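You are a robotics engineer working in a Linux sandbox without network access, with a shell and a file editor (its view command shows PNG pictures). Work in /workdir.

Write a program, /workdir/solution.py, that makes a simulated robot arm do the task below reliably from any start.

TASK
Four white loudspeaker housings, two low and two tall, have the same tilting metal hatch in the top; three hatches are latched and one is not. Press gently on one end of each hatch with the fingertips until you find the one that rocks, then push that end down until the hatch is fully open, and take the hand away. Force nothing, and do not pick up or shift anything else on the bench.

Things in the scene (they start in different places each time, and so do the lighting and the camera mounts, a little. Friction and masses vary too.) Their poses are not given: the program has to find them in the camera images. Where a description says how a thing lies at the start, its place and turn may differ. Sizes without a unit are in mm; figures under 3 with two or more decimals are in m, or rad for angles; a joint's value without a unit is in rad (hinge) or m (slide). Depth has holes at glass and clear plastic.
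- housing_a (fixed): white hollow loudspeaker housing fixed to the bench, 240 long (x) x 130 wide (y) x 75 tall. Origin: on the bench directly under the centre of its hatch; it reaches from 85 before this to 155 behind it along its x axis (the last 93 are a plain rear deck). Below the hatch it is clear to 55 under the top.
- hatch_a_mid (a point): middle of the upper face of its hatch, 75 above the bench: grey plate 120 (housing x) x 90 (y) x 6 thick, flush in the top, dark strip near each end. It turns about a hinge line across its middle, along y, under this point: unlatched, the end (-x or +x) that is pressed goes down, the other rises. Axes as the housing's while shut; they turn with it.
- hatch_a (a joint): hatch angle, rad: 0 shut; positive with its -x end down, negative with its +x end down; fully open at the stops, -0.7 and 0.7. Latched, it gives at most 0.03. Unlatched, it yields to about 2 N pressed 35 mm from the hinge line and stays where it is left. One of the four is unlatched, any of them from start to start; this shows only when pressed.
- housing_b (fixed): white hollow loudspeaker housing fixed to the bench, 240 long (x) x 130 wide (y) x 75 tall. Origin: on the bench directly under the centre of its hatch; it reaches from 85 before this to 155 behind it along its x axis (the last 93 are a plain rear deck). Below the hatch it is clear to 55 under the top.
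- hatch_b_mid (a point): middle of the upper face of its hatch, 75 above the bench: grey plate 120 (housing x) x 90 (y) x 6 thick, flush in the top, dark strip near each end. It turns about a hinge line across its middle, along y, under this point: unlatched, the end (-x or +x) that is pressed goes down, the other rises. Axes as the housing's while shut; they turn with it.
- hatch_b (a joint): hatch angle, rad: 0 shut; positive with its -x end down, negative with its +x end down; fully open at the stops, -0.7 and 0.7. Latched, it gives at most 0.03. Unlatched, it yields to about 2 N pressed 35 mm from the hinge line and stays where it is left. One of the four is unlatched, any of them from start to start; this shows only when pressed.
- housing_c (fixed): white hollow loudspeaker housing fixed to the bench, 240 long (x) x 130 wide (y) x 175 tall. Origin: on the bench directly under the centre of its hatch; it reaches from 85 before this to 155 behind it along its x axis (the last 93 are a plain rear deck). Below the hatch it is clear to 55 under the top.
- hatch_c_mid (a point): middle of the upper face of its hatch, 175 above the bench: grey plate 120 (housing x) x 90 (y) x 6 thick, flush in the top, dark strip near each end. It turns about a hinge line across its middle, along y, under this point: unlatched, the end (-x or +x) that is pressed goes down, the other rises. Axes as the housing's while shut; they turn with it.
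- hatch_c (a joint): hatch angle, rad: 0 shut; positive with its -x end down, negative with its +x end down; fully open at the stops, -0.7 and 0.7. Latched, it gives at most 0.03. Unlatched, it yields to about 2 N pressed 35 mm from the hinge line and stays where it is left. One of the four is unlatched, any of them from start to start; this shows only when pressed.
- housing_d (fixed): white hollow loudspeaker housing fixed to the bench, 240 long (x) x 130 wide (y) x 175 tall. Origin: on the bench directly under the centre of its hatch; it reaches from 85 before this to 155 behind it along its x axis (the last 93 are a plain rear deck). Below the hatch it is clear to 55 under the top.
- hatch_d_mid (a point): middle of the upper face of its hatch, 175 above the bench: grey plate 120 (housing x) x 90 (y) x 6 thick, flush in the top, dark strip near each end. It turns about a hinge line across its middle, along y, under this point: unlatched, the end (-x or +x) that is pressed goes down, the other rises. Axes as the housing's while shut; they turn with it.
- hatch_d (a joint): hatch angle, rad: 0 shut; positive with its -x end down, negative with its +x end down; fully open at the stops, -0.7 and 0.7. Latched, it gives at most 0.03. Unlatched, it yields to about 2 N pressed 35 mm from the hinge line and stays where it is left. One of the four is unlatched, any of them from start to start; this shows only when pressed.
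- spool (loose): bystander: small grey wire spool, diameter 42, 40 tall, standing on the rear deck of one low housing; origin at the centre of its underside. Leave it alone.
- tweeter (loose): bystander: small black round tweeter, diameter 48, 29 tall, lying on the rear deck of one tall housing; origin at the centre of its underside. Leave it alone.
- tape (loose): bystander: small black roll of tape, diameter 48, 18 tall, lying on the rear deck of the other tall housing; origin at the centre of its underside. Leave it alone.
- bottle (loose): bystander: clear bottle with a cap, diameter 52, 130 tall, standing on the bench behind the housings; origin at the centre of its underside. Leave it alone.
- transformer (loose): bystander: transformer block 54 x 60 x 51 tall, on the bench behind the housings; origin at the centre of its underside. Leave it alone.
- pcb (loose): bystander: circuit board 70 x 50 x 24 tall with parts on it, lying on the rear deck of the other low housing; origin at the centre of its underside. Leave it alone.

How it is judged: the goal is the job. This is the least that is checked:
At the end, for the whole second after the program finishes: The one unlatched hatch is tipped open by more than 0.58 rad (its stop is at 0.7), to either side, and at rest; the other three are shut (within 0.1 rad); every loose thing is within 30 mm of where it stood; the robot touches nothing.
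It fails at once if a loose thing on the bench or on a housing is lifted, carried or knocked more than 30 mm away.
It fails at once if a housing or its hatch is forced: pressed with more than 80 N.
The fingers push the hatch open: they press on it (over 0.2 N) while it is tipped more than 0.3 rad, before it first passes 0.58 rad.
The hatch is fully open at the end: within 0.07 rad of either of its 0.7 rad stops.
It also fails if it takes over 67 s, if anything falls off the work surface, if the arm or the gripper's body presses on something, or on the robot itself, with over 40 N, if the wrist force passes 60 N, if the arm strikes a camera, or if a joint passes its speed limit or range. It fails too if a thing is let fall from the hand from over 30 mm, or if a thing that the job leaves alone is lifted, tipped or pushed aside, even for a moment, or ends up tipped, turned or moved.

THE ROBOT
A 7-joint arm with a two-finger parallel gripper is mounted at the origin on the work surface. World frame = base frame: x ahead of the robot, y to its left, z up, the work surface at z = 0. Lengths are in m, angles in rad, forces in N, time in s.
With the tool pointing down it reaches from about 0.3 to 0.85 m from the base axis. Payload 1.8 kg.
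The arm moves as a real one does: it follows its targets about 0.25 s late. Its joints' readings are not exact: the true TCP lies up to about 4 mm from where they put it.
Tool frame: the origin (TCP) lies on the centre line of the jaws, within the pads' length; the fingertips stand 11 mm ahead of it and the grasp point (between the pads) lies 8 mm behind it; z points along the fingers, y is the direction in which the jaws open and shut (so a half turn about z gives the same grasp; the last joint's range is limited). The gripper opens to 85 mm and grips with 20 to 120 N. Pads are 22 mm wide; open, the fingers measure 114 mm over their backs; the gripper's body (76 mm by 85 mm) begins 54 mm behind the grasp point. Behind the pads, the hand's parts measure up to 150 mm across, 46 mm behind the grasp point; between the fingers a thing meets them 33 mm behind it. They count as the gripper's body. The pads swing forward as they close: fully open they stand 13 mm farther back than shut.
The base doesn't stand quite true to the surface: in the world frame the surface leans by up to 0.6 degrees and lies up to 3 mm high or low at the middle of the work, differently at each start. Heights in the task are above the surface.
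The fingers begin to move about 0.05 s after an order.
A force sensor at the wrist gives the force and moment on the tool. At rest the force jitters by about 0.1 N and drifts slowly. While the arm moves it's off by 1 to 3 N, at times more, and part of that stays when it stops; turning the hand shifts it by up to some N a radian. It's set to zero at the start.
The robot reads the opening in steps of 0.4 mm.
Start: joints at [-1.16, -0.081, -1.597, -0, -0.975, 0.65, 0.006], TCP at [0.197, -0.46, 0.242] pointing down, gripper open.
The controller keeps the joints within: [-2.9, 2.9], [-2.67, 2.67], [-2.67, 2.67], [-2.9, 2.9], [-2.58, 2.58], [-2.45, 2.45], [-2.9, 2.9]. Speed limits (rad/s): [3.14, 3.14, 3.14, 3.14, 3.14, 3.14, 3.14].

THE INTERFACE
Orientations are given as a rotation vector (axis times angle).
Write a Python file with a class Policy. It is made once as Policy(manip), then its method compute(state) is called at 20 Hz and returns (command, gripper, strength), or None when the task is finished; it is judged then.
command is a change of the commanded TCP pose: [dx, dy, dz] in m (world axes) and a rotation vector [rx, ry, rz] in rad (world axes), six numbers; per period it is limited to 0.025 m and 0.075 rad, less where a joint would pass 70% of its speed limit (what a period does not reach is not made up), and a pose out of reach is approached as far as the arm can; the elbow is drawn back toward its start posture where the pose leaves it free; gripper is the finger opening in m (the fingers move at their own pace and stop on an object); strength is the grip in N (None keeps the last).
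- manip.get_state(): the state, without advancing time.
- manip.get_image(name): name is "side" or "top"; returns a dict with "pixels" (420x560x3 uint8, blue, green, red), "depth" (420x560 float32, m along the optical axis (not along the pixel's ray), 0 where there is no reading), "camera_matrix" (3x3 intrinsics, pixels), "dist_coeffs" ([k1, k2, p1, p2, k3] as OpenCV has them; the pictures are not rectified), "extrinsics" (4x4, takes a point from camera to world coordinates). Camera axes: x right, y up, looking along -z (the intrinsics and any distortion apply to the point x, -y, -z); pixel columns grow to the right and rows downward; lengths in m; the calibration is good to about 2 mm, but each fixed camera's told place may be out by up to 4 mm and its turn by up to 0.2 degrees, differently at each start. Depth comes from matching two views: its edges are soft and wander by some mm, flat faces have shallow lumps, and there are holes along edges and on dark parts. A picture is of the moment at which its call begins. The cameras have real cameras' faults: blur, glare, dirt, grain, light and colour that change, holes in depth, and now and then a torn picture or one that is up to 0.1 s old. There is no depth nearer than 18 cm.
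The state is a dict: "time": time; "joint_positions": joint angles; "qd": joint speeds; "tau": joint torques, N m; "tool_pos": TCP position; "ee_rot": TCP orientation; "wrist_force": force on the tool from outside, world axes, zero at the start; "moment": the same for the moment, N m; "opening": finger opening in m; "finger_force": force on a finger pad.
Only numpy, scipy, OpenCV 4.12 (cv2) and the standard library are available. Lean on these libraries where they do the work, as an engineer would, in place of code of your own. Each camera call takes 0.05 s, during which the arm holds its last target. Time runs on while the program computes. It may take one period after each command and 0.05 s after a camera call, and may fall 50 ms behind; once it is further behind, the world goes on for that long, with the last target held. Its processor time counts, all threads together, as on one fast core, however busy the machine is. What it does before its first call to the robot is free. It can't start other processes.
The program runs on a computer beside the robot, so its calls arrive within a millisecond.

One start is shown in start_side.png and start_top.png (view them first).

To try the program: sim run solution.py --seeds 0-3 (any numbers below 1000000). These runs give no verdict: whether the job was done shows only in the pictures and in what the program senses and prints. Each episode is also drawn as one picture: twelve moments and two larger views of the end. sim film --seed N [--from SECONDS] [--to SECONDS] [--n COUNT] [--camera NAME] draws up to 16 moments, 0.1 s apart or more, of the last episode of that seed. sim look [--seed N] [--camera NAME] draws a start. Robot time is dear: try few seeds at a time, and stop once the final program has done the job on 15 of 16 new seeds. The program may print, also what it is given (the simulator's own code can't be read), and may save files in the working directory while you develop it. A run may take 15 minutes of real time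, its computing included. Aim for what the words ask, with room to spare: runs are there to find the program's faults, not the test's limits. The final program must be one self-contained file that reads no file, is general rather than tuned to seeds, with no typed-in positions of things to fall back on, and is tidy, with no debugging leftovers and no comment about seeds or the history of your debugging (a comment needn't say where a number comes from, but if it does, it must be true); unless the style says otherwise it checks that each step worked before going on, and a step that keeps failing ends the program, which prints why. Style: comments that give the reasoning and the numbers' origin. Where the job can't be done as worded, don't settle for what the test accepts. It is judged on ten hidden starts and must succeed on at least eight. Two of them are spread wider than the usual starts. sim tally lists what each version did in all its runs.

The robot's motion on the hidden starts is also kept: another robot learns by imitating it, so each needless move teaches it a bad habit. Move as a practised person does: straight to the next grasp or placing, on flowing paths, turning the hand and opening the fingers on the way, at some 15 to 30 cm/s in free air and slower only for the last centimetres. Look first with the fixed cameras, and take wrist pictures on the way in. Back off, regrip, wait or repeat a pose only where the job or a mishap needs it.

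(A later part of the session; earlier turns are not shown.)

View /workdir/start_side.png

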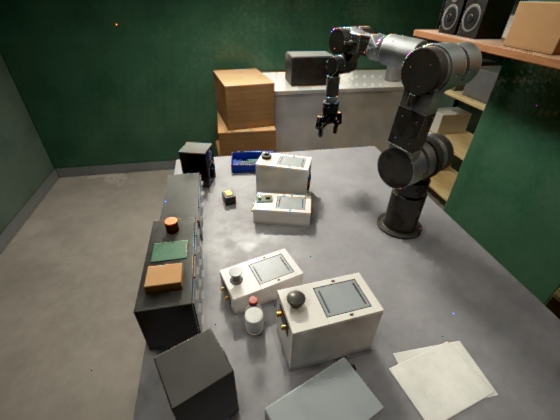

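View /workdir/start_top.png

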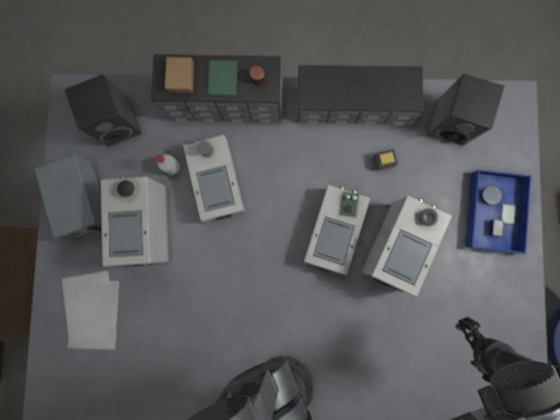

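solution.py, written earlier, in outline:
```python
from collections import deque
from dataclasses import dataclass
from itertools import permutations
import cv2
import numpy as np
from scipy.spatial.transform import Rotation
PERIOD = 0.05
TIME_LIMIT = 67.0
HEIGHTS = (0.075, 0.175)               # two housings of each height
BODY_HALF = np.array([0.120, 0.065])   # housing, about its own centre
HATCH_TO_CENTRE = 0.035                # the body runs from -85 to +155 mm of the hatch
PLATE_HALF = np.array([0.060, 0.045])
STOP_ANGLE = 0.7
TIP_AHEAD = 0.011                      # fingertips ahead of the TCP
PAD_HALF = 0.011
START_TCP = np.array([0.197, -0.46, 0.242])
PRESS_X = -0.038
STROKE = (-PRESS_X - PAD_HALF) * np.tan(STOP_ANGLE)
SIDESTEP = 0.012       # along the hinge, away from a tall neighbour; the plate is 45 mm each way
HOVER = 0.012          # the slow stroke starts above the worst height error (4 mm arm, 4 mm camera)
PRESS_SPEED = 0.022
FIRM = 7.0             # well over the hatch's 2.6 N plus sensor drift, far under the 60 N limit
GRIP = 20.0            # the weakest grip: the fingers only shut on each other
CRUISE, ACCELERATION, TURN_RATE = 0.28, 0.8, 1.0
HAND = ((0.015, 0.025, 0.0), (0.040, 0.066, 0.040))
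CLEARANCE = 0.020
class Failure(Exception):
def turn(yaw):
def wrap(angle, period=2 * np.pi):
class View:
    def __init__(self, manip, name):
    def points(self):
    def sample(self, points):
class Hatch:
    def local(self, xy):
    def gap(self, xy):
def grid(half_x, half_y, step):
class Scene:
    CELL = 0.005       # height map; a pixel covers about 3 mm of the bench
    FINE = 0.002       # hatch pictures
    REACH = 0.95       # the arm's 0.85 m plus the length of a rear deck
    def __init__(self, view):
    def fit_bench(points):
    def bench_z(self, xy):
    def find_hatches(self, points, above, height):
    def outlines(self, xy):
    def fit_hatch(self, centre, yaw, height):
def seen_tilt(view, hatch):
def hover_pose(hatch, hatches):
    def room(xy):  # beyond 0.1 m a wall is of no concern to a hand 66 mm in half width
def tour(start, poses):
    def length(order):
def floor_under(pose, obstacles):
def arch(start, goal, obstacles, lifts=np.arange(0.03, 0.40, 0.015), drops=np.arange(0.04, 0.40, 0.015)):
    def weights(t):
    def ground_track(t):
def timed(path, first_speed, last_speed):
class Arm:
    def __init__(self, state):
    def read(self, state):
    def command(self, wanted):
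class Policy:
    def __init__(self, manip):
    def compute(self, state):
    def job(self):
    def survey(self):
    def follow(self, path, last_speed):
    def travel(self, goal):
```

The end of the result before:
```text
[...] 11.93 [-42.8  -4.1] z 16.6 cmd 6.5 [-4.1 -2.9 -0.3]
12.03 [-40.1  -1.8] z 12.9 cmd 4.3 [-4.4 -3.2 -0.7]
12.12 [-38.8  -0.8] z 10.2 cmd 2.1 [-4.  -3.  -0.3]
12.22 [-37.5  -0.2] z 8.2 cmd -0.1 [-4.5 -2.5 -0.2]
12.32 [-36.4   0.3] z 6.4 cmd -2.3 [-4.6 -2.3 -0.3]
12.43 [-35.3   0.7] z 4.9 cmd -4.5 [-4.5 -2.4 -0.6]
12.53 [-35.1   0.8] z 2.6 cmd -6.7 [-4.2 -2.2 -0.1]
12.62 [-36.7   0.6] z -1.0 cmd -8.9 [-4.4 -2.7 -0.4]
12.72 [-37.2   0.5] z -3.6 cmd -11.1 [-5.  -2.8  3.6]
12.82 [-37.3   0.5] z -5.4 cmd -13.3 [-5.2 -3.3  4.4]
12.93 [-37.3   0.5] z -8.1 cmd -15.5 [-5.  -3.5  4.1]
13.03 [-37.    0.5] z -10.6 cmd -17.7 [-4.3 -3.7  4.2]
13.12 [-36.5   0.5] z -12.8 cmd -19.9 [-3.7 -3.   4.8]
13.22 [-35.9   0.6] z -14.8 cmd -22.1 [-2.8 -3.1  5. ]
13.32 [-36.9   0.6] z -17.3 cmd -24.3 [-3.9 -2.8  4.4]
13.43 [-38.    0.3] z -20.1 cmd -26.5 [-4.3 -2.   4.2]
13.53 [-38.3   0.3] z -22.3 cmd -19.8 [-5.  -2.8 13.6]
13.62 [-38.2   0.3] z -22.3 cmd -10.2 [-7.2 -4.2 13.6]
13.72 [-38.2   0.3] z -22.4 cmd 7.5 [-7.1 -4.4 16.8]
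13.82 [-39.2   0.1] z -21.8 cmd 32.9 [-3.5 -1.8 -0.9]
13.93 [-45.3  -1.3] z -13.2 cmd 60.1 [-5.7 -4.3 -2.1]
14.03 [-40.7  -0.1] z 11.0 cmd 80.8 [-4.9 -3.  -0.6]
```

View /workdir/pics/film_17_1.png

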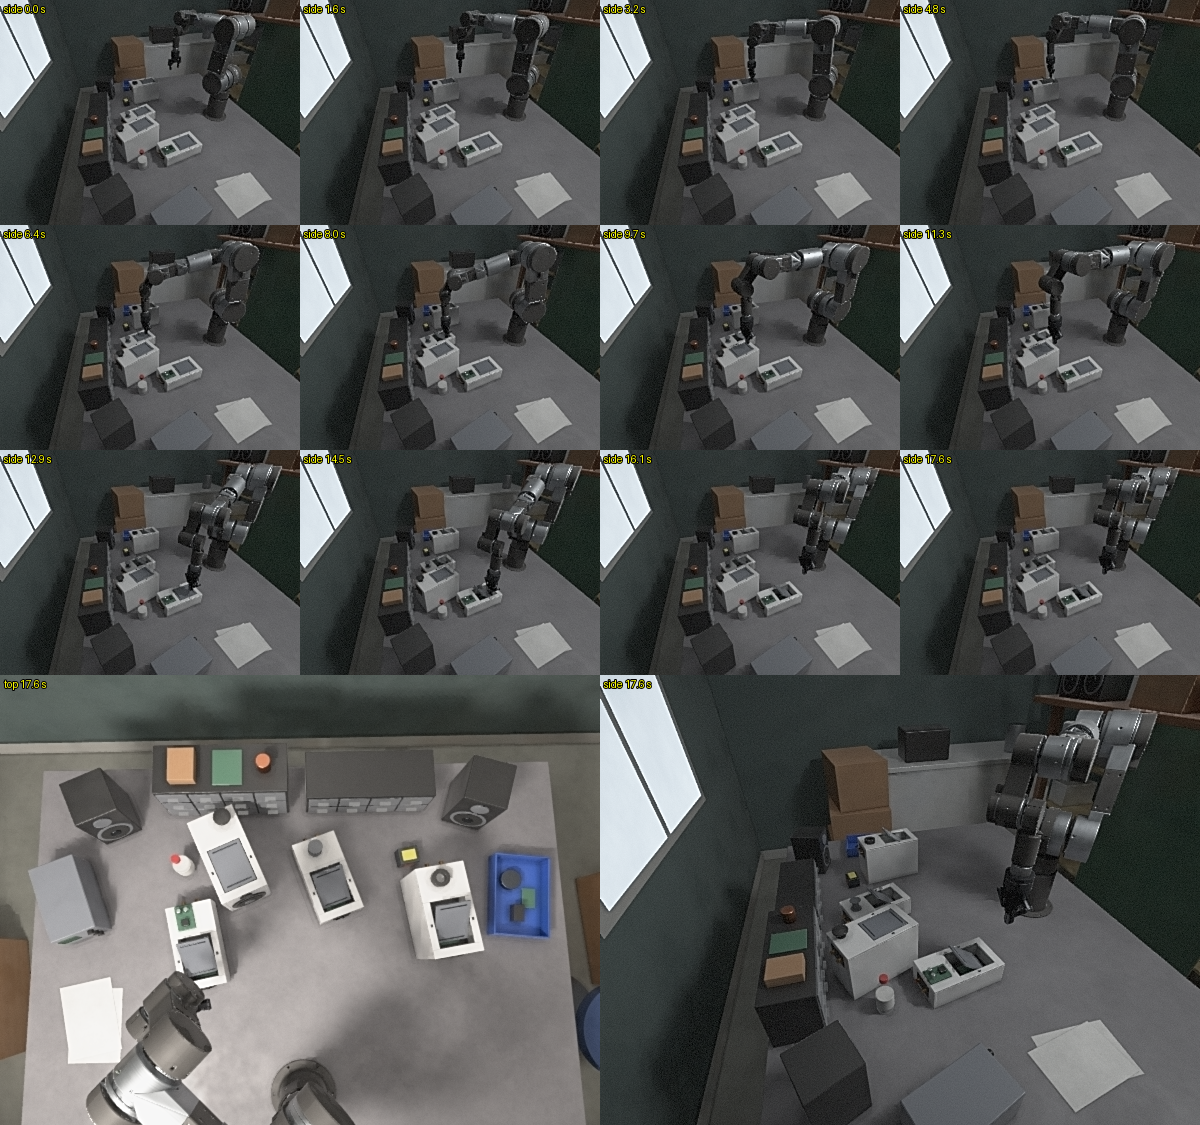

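```bash
cd /workdir; cat > both_tail.txt <<'E'

def job(self):
    self.scene = self.survey()
    hatches = self.scene.hatches
    poses = {h: hover_pose(h, hatches) for h in hatches}
    for hatch in tour(self.arm.pose, poses):
        out = []
        for end in ORDER:
            g = poses[hatch].copy()
            if end > 0: g[:2] += turn(hatch.yaw)[:, 0] * 0.076
            g[2] += 0.008
            yield from self.travel(g)
            pose = self.arm.target.copy(); zero = []; rec = []
            while True:
                depth = hatch.z - self.arm.pose[2]
                if depth < -0.016 or not zero: zero.append(self.arm.force[2])
                f = self.arm.force[2] - np.median(zero[-5:])
                if f > 1.3: rec.append((depth, f))
                if f > 8 or depth > 0.012: break
                pose[2] -= 0.001
                yield self.arm.command(pose)
            out.append('%s: %s touch %.1f end %.1f Fmed %.1f' % ('+x' if end > 0 else '-x', 'HELD' if f > 8 else 'free', rec[0][0]*1e3 if rec else 99, depth*1e3, np.median([r[1] for r in rec]) if rec else 0))
        print(hatch.centre.round(2), hatch.height, ' | '.join(out))
    yield from self.withdraw(hatch)
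Policy.job = job
E
(cat solution.py both_tail.txt; echo "ORDER=(1,-1)") > both.py; sim run both.py --seeds 0-3
```

```text
seed 0: ran (27.44 s, 0.19 s of it while the program computed)
  peaks (forces smoothed over 0.04 s; joint_speed as a share of its limit): {'wrist_N': 5.12, 'joint_speed': 0.28}
  printed:
    [ 0.43 -0.25] 0.175 +x: free touch 2.7 end 12.0 Fmed 2.7 | -x: free touch -12.1 end 12.9 Fmed 3.4
    [ 0.44 -0.02] 0.175 +x: free touch 2.8 end 12.0 Fmed 2.9 | -x: free touch -12.3 end 12.0 Fmed 3.3
    [0.47 0.17] 0.075 +x: free touch 2.9 end 12.0 Fmed 2.7 | -x: free touch -10.0 end 12.1 Fmed 3.3
    [0.48 0.36] 0.075 +x: free touch 3.6 end 13.0 Fmed 2.7 | -x: free touch -10.1 end 12.1 Fmed 3.1
seed 1: ran (27.82 s, 0.17 s of it while the program computed)
  peaks (forces smoothed over 0.04 s; joint_speed as a share of its limit): {'wrist_N': 15.14, 'joint_speed': 0.21}
  printed:
    [ 0.46 -0.39] 0.175 +x: free touch 3.6 end 13.0 Fmed 3.2 | -x: free touch -18.3 end 12.9 Fmed 1.9
    [ 0.58 -0.09] 0.075 +x: free touch 4.0 end 13.0 Fmed 3.1 | -x: free touch -12.7 end 12.1 Fmed 2.9
    [0.63 0.18] 0.175 +x: HELD touch 5.7 end 5.8 Fmed 5.4 | -x: HELD touch 3.9 end 5.1 Fmed 4.6
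    [0.39 0.29] 0.075 +x: free touch 5.8 end 12.9 Fmed 3.1 | -x: free touch -11.2 end 12.1 Fmed 2.6
seed 2: stopped at 11.11 s: the force at the wrist passed 60 N (11.11 s, 0.29 s of it while the program computed)
  peaks (forces smoothed over 0.04 s; joint_speed as a share of its limit): {'wrist_N': 62.05, 'joint_speed': 0.27}
  printed:
    [ 0.43 -0.34] 0.175 +x: free touch 1.8 end 12.0 Fmed 2.7 | -x: free touch -13.0 end 12.8 Fmed 3.6
    [ 0.64 -0.18] 0.075 +x: HELD touch 2.7 end 2.8 Fmed 5.5 | -x: HELD touch -44.3 end -44.3 Fmed 7.5
seed 3: ran (27.67 s, 0.17 s of it while the program computed)
  peaks (forces smoothed over 0.04 s; joint_speed as a share of its limit): {'wrist_N': 16.41, 'joint_speed': 0.23}
  printed:
    [ 0.55 -0.32] 0.175 +x: free touch 6.7 end 12.8 Fmed 3.1 | -x: free touch -5.3 end 12.1 Fmed 2.7
    [ 0.49 -0.13] 0.075 +x: free touch 5.8 end 12.9 Fmed 3.0 | -x: free touch -7.3 end 12.1 Fmed 2.8
    [0.57 0.11] 0.075 +x: free touch 5.7 end 12.9 Fmed 3.1 | -x: free touch -8.6 end 12.1 Fmed 2.6
    [0.34 0.41] 0.175 +x: HELD touch 4.8 end 5.0 Fmed 6.6 | -x: HELD touch 4.9 end 5.5 Fmed 6.0
seed 0 drawn, picture: /workdir/pics/film_21_0.png
seed 1 drawn, picture: /workdir/pics/film_21_1.png
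seed 2 drawn, picture: /workdir/pics/film_21_2.png
seed 3 drawn, picture: /workdir/pics/film_21_3.png
4 run
```

```bash
cd /workdir; sim film --seed 2 --from 8.4 --to 11.1 --n 12 --camera side;  sim film --seed 2 --from 8.4 --to 11.1 --n 12 --camera top
```

View /workdir/pics/film_21_2.png

```text
picture: /workdir/pics/part_1_2.png
picture: /workdir/pics/part_2_2.png
```

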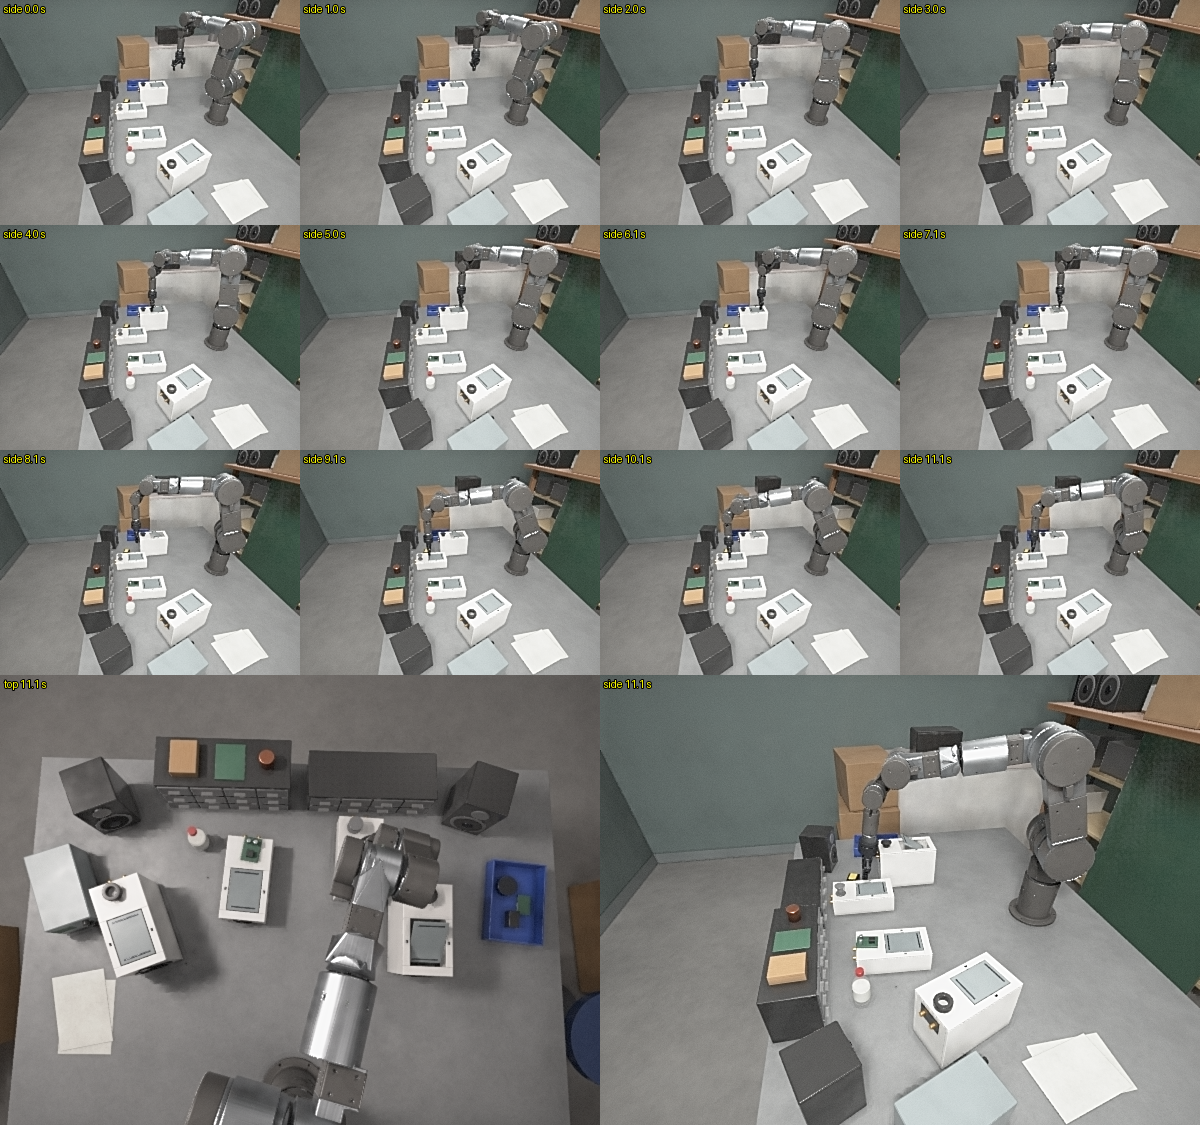

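View /workdir/pics/part_1_2.png

View /workdir/pics/part_2_2.png

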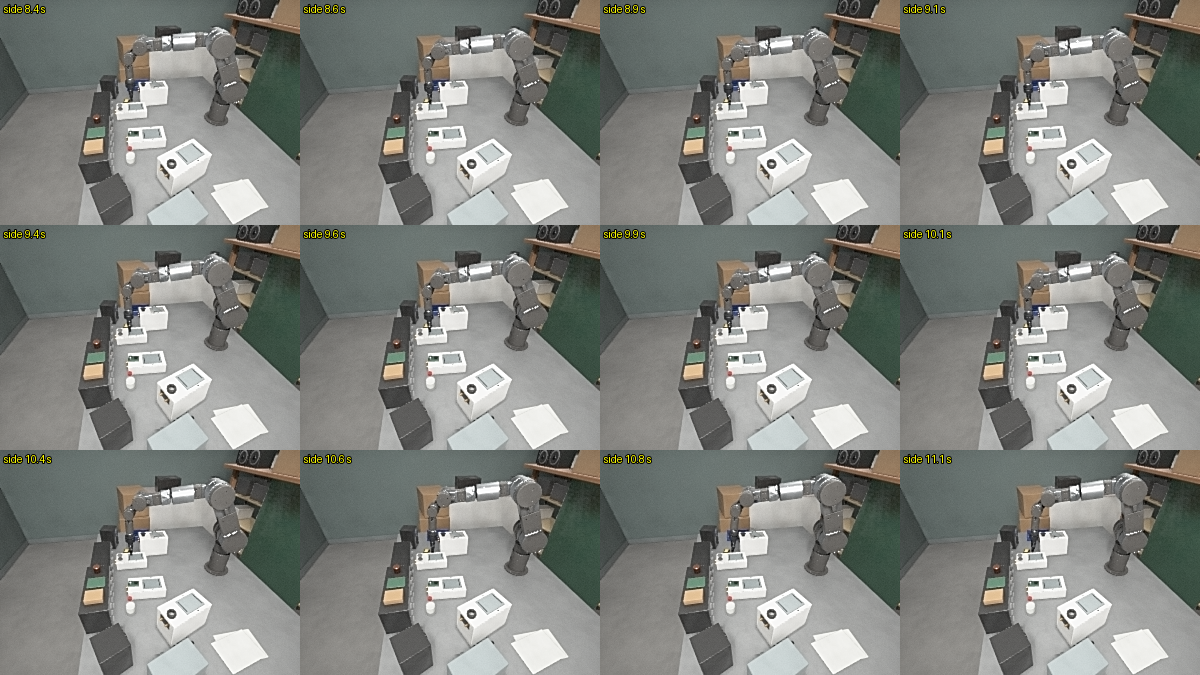

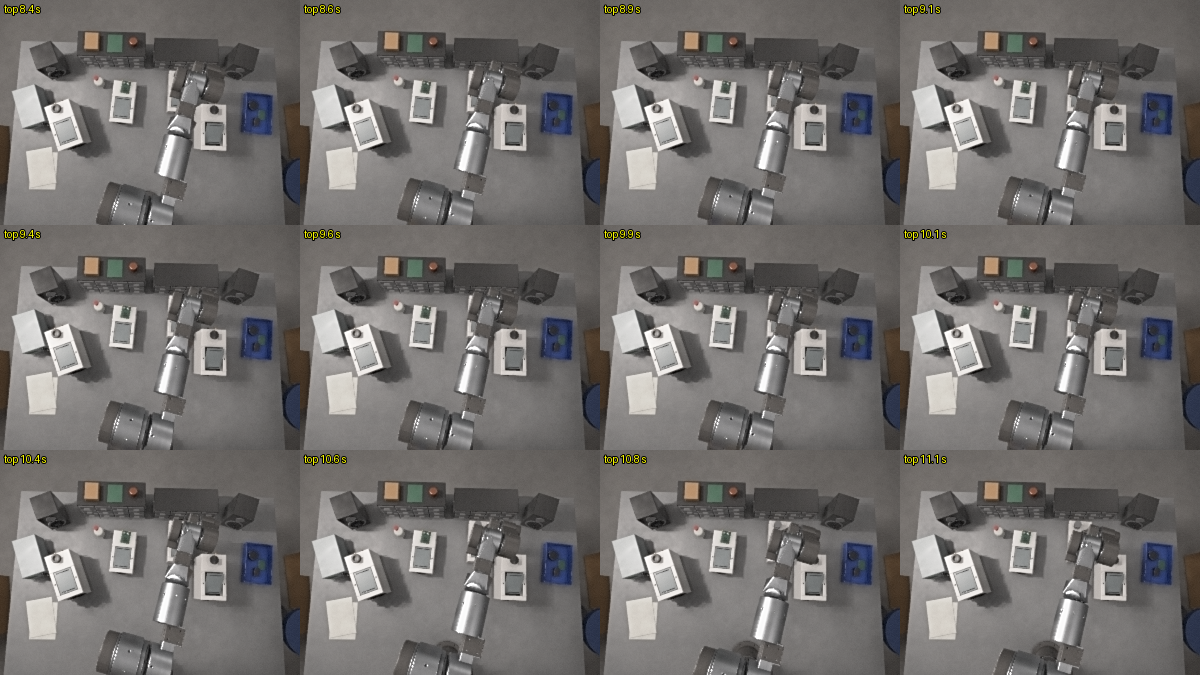

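```bash
cd /workdir; cat > hand.py <<'E'
import pickle,glob,numpy as np,cv2
import solution as S
from scipy.spatial.transform import Rotation as R
class M:
    def __init__(s,d): s.d=d;s.i=0
    def get_image(s,n): s.i+=1;return s.d[n][s.i%3]
def pts(d,pose):
    P=np.vstack([S.View(M(d),n).points() for n in('top','side')])
    Q=np.c_[(P[:,:2]-pose[:2])@S.turn(pose[3]),P[:,2]-pose[2]]
    return Q[(np.abs(Q[:,:2]).max(1)<.16)&(Q[:,2]>-.02)&(Q[:,2]<.38)]
sets=[np.vstack([pts(d,S.Arm(d['st']).pose) for d in (pickle.load(open(f,'rb')) for f in glob.glob('data/c*.pkl'))]),
 np.vstack([pts(d,d['L'][-1,1:5]) for d in (pickle.load(open(f,'rb')) for f in glob.glob('data/log*.pkl'))])]
o=[]
for Q in sets:
  for a in(0,1):
    im=np.full((800,640,3),255,'u1')
    for g in range(-160,400,20):
        cv2.line(im,(320+2*g,0),(320+2*g,800),(220,220,220) if g%100 else (0,0,255));cv2.line(im,(0,760-2*g),(640,760-2*g),(220,220,220) if g%100 else (0,0,255))
    for q in Q: cv2.circle(im,(int(320+q[a]*2000),int(760-q[2]*2000)),1,(0,0,0),-1)
    o.append(im)
cv2.imwrite('h.png',np.vstack([np.hstack(o[:2]),np.hstack(o[2:])]))
d=pickle.load(open('data/log_386.pkl','rb'))
cv2.imwrite('h2.png',cv2.resize(cv2.convertScaleAbs(d['side'][0]['pixels'][60:280,300:500],alpha=3),None,fx=4,fy=4,interpolation=cv2.INTER_CUBIC))
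E
python3 hand.py
```

View /workdir/h.png

View /workdir/h2.png

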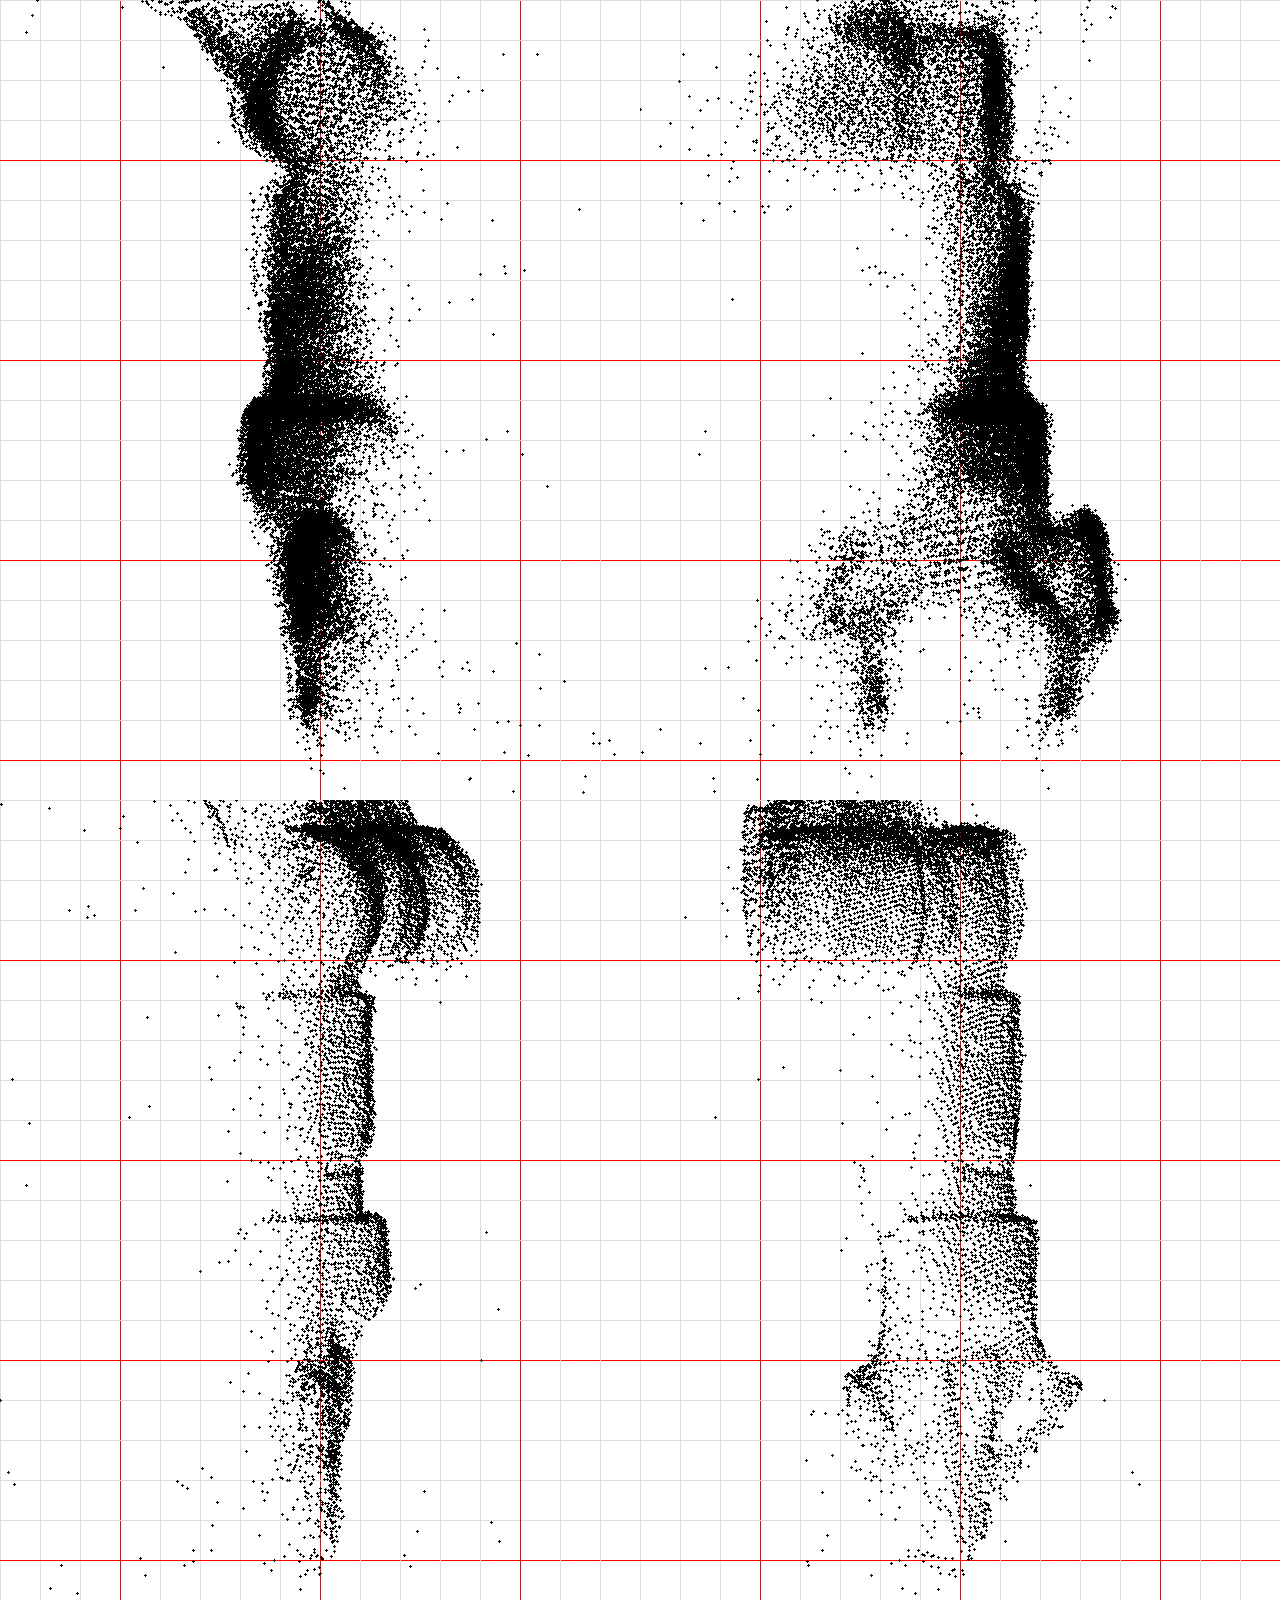

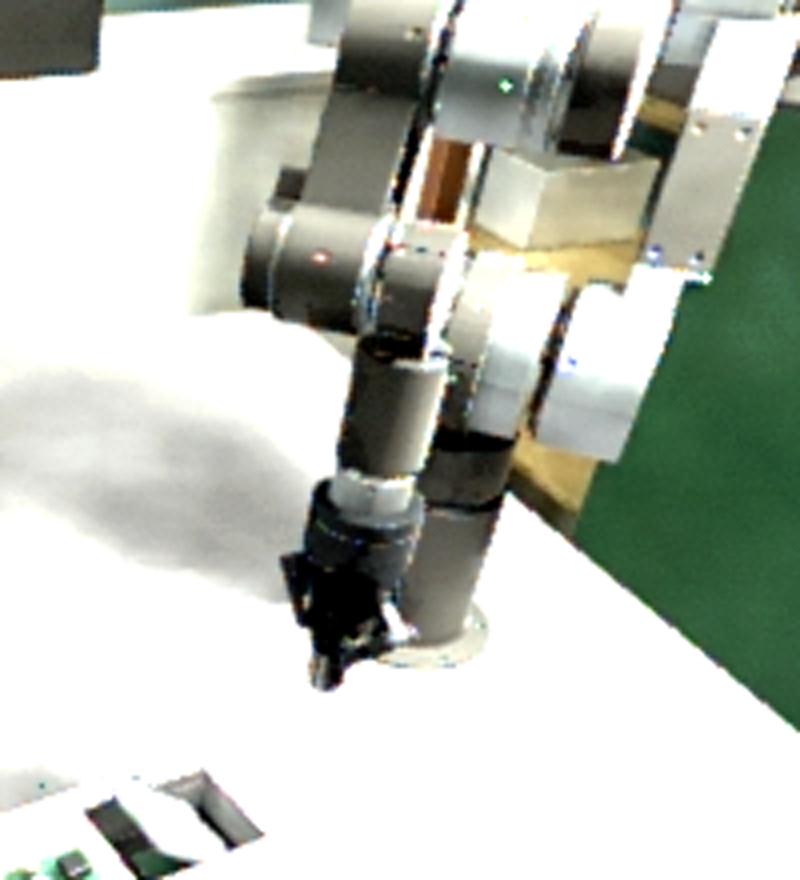

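```bash
cd /workdir; cat > guard.txt <<'E'

_P = Policy
class Policy(_P):
    L = None
    def compute(s, st):
        if s.L is None: s.L = []
        r = _P.compute(s, st); a = s.arm
        s.L.append(np.r_[st['time'], a.pose, a.target, a.force, st['joint_positions'], st['moment'], Rotation.from_rotvec(st['ee_rot']).as_matrix()[:2,2]])
        np.save('/workdir/data/g.npy', s.L)
        if np.linalg.norm(a.force) > 25: return None
        return r
E
cat both.py guard.txt > g.py; sim run g.py --seeds 2; python3 -c "
import numpy as np
np.set_printoptions(precision=2,suppress=True,linewidth=220)
L=np.load('data/g.npy')
for l in list(L[-100:-30:4])+list(L[-30:]): print('%.2f'%l[0],(l[1:4]*1e3).round(),round(l[4],2),(l[5:8]*1e3).round(),l[9:12].round(1),l[12:19],l[19:22],l[22:])"
```

```text
seed 2: ran (11.94 s, 0.29 s of it while the program computed)
  peaks (forces smoothed over 0.04 s; joint_speed as a share of its limit): {'wrist_N': 52.86, 'joint_speed': 0.27}
  printed:
    [ 0.43 -0.34] 0.175 +x: free touch 1.8 end 12.0 Fmed 2.7 | -x: free touch -13.0 end 12.8 Fmed 3.6
seed 2 drawn, picture: /workdir/pics/film_22_2.png
1 run
5.69 [ 389. -337.  178.] -0.02 [ 389. -337.  170.] [-1.6  1.2  2.9] [-0.71 -0.02 -1.64 -0.   -0.92  0.59 -0.69] [0.06 0.38 0.  ] [ 0. -0.]
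5.89 [ 389. -337.  173.] -0.02 [ 389. -337.  166.] [-2.1  0.6  3. ] [-0.71 -0.01 -1.65 -0.   -0.92  0.58 -0.69] [-0.01  0.44 -0.  ] [-0. -0.]
6.09 [ 388. -337.  169.] -0.02 [ 389. -337.  162.] [-3.4  1.4  4.3] [-0.71 -0.01 -1.66 -0.   -0.92  0.58 -0.69] [0.04 0.59 0.  ] [-0.  0.]
6.29 [ 388. -337.  164.] -0.02 [ 389. -337.  158.] [-2.8  1.3  3.9] [-0.71 -0.01 -1.66 -0.   -0.92  0.57 -0.69] [0.13 0.59 0.01] [-0.  0.]
6.49 [ 389. -337.  160.] -0.02 [ 389. -337.  154.] [-1.6  2.5  3.9] [-0.71 -0.   -1.67  0.   -0.91  0.57 -0.69] [0.37 0.26 0.01] [ 0. -0.]
6.69 [ 390. -337.  157.] -0.02 [ 390. -337.  170.] [0.4 2.6 3.7] [-0.71 -0.   -1.67  0.   -0.91  0.56 -0.69] [ 0.38 -0.12  0.02] [ 0. -0.]
6.89 [ 388. -336.  158.] -0.02 [ 405. -328.  203.] [ 0.4  1.1 -1. ] [-0.71 -0.   -1.67  0.   -0.91  0.57 -0.69] [ 0.04  0.01 -0.01] [-0.  0.]
7.09 [ 400. -333.  190.] -0.03 [ 446. -306.  222.] [-0.5  0.3  0.5] [-0.69 -0.01 -1.61 -0.   -0.93  0.61 -0.66] [-0.04  0.03 -0.  ] [ 0. -0.]
7.29 [ 431. -317.  217.] -0.03 [ 494. -280.  222.] [-0.6 -0.1  1.2] [-0.63  0.01 -1.54 -0.   -0.93  0.65 -0.6 ] [-0.01  0.01  0.01] [ 0.01 -0.01]
7.49 [ 473. -292.  224.] -0.03 [ 541. -254.  212.] [0.3 0.8 0.6] [-0.55  0.07 -1.47 -0.   -0.91  0.69 -0.52] [ 0.01  0.   -0.  ] [ 0. -0.]
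7.69 [ 519. -266.  218.] -0.03 [ 586. -229.  193.] [-0.2  0.6 -0.1] [-0.47  0.16 -1.39 -0.   -0.88  0.71 -0.43] [-0.   -0.01 -0.  ] [ 0. -0.]
7.89 [ 565. -241.  203.] -0.04 [ 628. -205.  167.] [-0.5 -0.2  0.5] [-0.4   0.25 -1.32 -0.   -0.84  0.73 -0.36] [ 0.   -0.01  0.02] [ 0. -0.]
8.09 [ 609. -217.  180.] -0.04 [ 664. -186.  131.] [-0.2  1.2  1.6] [-0.34  0.35 -1.26 -0.   -0.79  0.74 -0.3 ] [ 0.01 -0.02 -0.  ] [ 0. -0.]
8.29 [ 647. -195.  148.] -0.04 [ 677. -179.   99.] [ 0.1  1.5 -0. ] [-0.29  0.45 -1.2   0.   -0.75  0.75 -0.24] [ 0.03 -0.03 -0.  ] [-0.  0.]
8.49 [ 666. -182.  113.] -0.05 [ 677. -178.   91.] [ 0.9  0.2 -1. ] [-0.26  0.53 -1.17  0.   -0.71  0.74 -0.22] [ 0.02 -0.03  0.02] [-0.01  0.  ]
8.69 [ 674. -179.   97.] -0.05 [ 677. -178.   87.] [ 0.1  0.6 -0.3] [-0.26  0.55 -1.17 -0.   -0.69  0.73 -0.21] [-0.   -0.01 -0.  ] [-0.  0.]
8.89 [ 677. -179.   92.] -0.05 [ 677. -178.   83.] [0.1 1.  0.1] [-0.25  0.56 -1.17 -0.   -0.69  0.72 -0.21] [0.01 0.02 0.  ] [ 0. -0.]
9.09 [ 679. -179.   89.] -0.05 [ 677. -178.   79.] [0.1 0.6 0.2] [-0.25  0.57 -1.17 -0.   -0.68  0.71 -0.21] [ 0.01 -0.03  0.  ] [ 0.01 -0.  ]
9.19 [ 679. -179.   86.] -0.05 [ 677. -178.   77.] [ 0.4  0.8 -0.1] [-0.25  0.57 -1.17 -0.   -0.68  0.71 -0.21] [ 0.   -0.01  0.  ] [ 0. -0.]
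9.24 [ 678. -178.   84.] -0.05 [ 677. -178.   76.] [ 0.2  1.  -0.5] [-0.25  0.57 -1.18 -0.   -0.68  0.71 -0.21] [0.01 0.01 0.01] [ 0. -0.]
9.29 [ 678. -178.   83.] -0.05 [ 677. -178.   75.] [ 0.2  0.7 -0.3] [-0.25  0.57 -1.18 -0.   -0.68  0.71 -0.21] [-0.01  0.01  0.  ] [ 0. -0.]
9.34 [ 677. -178.   81.] -0.05 [ 677. -178.   74.] [0.1 1.  0.2] [-0.25  0.57 -1.18 -0.   -0.68  0.71 -0.21] [ 0. -0.  0.] [ 0. -0.]
9.39 [ 677. -178.   80.] -0.05 [ 677. -178.   73.] [0.2 0.8 0.2] [-0.25  0.57 -1.18 -0.   -0.68  0.71 -0.21] [-0.02 -0.02 -0.01] [ 0. -0.]
9.44 [ 677. -178.   79.] -0.05 [ 677. -178.   72.] [0.2 0.7 0.2] [-0.25  0.57 -1.18 -0.   -0.68  0.71 -0.21] [-0.03 -0.01 -0.01] [ 0. -0.]
9.49 [ 677. -178.   78.] -0.05 [ 677. -178.   71.] [-0.1  0.6  0. ] [-0.25  0.57 -1.18 -0.   -0.68  0.7  -0.21] [-0.01 -0.01  0.  ] [ 0. -0.]
9.54 [ 677. -178.   77.] -0.05 [ 677. -178.   70.] [-0.1  0.4 -0.2] [-0.25  0.58 -1.18 -0.   -0.68  0.7  -0.21] [-0.01 -0.   -0.01] [ 0. -0.]
9.59 [ 677. -178.   76.] -0.05 [ 677. -178.   69.] [-0.3  0.6  0.1] [-0.25  0.58 -1.18 -0.   -0.68  0.7  -0.21] [ 0.01  0.   -0.01] [ 0. -0.]
9.64 [ 677. -178.   75.] -0.05 [ 677. -178.   68.] [0.3 0.5 0.5] [-0.25  0.58 -1.18 -0.   -0.68  0.7  -0.21] [-0.01  0.    0.01] [ 0. -0.]
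9.69 [ 677. -178.   74.] -0.05 [ 677. -178.   67.] [0.2 0.8 0.1] [-0.25  0.58 -1.19 -0.   -0.68  0.7  -0.21] [-0.01  0.01  0.01] [ 0. -0.]
9.74 [ 677. -178.   73.] -0.05 [ 677. -178.   66.] [ 0.4  0.7 -0. ] [-0.25  0.58 -1.19 -0.   -0.68  0.7  -0.21] [-0.01  0.01 -0.01] [ 0. -0.]
9.79 [ 677. -178.   72.] -0.05 [ 677. -178.   65.] [-0.1  0.8  0.3] [-0.25  0.58 -1.19 -0.   -0.68  0.7  -0.21] [-0.02  0.    0.  ] [ 0. -0.]
9.84 [ 677. -178.   71.] -0.05 [ 677. -178.   64.] [-0.6  1.   5. ] [-0.25  0.58 -1.19 -0.   -0.68  0.7  -0.21] [0.04 0.11 0.01] [ 0. -0.]
9.89 [ 677. -178.   71.] -0.05 [ 677. -178.   63.] [-1.6  1.6  5.6] [-0.25  0.58 -1.19 -0.   -0.68  0.7  -0.21] [ 0.14  0.32 -0.  ] [-0. -0.]
9.94 [ 677. -178.   71.] -0.05 [ 677. -178.   73.] [-2.6  1.4 10.7] [-0.25  0.58 -1.19 -0.   -0.68  0.7  -0.21] [ 0.18  0.54 -0.01] [-0. -0.]
9.99 [ 677. -178.   71.] -0.05 [ 676. -178.   77.] [-3.3  2.2 13.4] [-0.25  0.58 -1.19 -0.   -0.68  0.7  -0.21] [ 0.27  0.71 -0.02] [-0. -0.]
10.04 [ 677. -178.   70.] -0.05 [ 675. -178.   83.] [-3.9  2.3 15.4] [-0.25  0.58 -1.19 -0.   -0.68  0.7  -0.21] [ 0.28  0.83 -0.  ] [-0. -0.]
10.09 [ 677. -178.   71.] -0.05 [ 672. -178.   90.] [-3.6  2.1 14.8] [-0.25  0.58 -1.19 -0.   -0.68  0.7  -0.21] [0.28 0.79 0.  ] [-0. -0.]
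10.14 [ 677. -178.   71.] -0.05 [ 666. -178.   98.] [-3.7  2.3 14.6] [-0.25  0.58 -1.19 -0.   -0.68  0.7  -0.21] [0.27 0.79 0.02] [-0. -0.]
10.19 [ 677. -178.   71.] -0.05 [ 659. -178.  104.] [-2.5  1.5  7.8] [-0.25  0.58 -1.19 -0.   -0.68  0.7  -0.21] [ 0.18  0.51 -0.  ] [ 0. -0.]
10.24 [ 677. -178.   71.] -0.05 [ 650. -177.  110.] [ 1.1  0.1 -1.1] [-0.25  0.58 -1.19  0.   -0.68  0.69 -0.21] [-0.02 -0.1  -0.01] [ 0. -0.]
10.29 [ 674. -177.   75.] -0.05 [ 639. -177.  114.] [ 0.8  0.1 -2.1] [-0.25  0.57 -1.19  0.   -0.68  0.7  -0.21] [-0.01 -0.02  0.02] [-0.  0.]
10.34 [ 670. -176.   82.] -0.05 [ 629. -176.  116.] [ 0.1  0.8 -0.5] [-0.25  0.55 -1.2  -0.   -0.69  0.7  -0.21] [-0.01 -0.   -0.01] [-0.  0.]
10.39 [ 667. -175.   90.] -0.04 [ 620. -176.  115.] [0.4 1.  0.4] [-0.25  0.53 -1.21 -0.   -0.7   0.7  -0.21] [-0.01 -0.06 -0.  ] [ 0. -0.]
10.44 [ 662. -174.   98.] -0.04 [ 613. -175.  113.] [0.8 1.1 0.7] [-0.25  0.51 -1.22 -0.   -0.71  0.7  -0.21] [ 0.01 -0.05 -0.01] [ 0. -0.]
10.49 [ 655. -174.  104.] -0.04 [ 608. -175.  110.] [0.  0.7 0.5] [-0.26  0.49 -1.24 -0.   -0.72  0.69 -0.21] [ 0.02 -0.04  0.  ] [ 0. -0.]
10.54 [ 654. -175.  109.] -0.04 [ 604. -175.  105.] [  6.6   0.3 -10.6] [-0.26  0.46 -1.26 -0.   -0.72  0.67 -0.22] [ 0.06 -3.22  0.23] [ 0.02 -0.01]
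10.59 [ 655. -176.  113.] -0.04 [ 602. -175.  100.] [22.  0. -6.] [-0.26  0.44 -1.29  0.   -0.72  0.65 -0.22] [-0.05 -3.65  0.12] [ 0.05 -0.01]
10.64 [ 653. -177.  117.] -0.04 [ 601. -175.   96.] [ 28.1  -1.  -18.5] [-0.26  0.41 -1.31  0.   -0.72  0.63 -0.22] [-0.51 -4.74  0.19] [ 0.06 -0.02]
```

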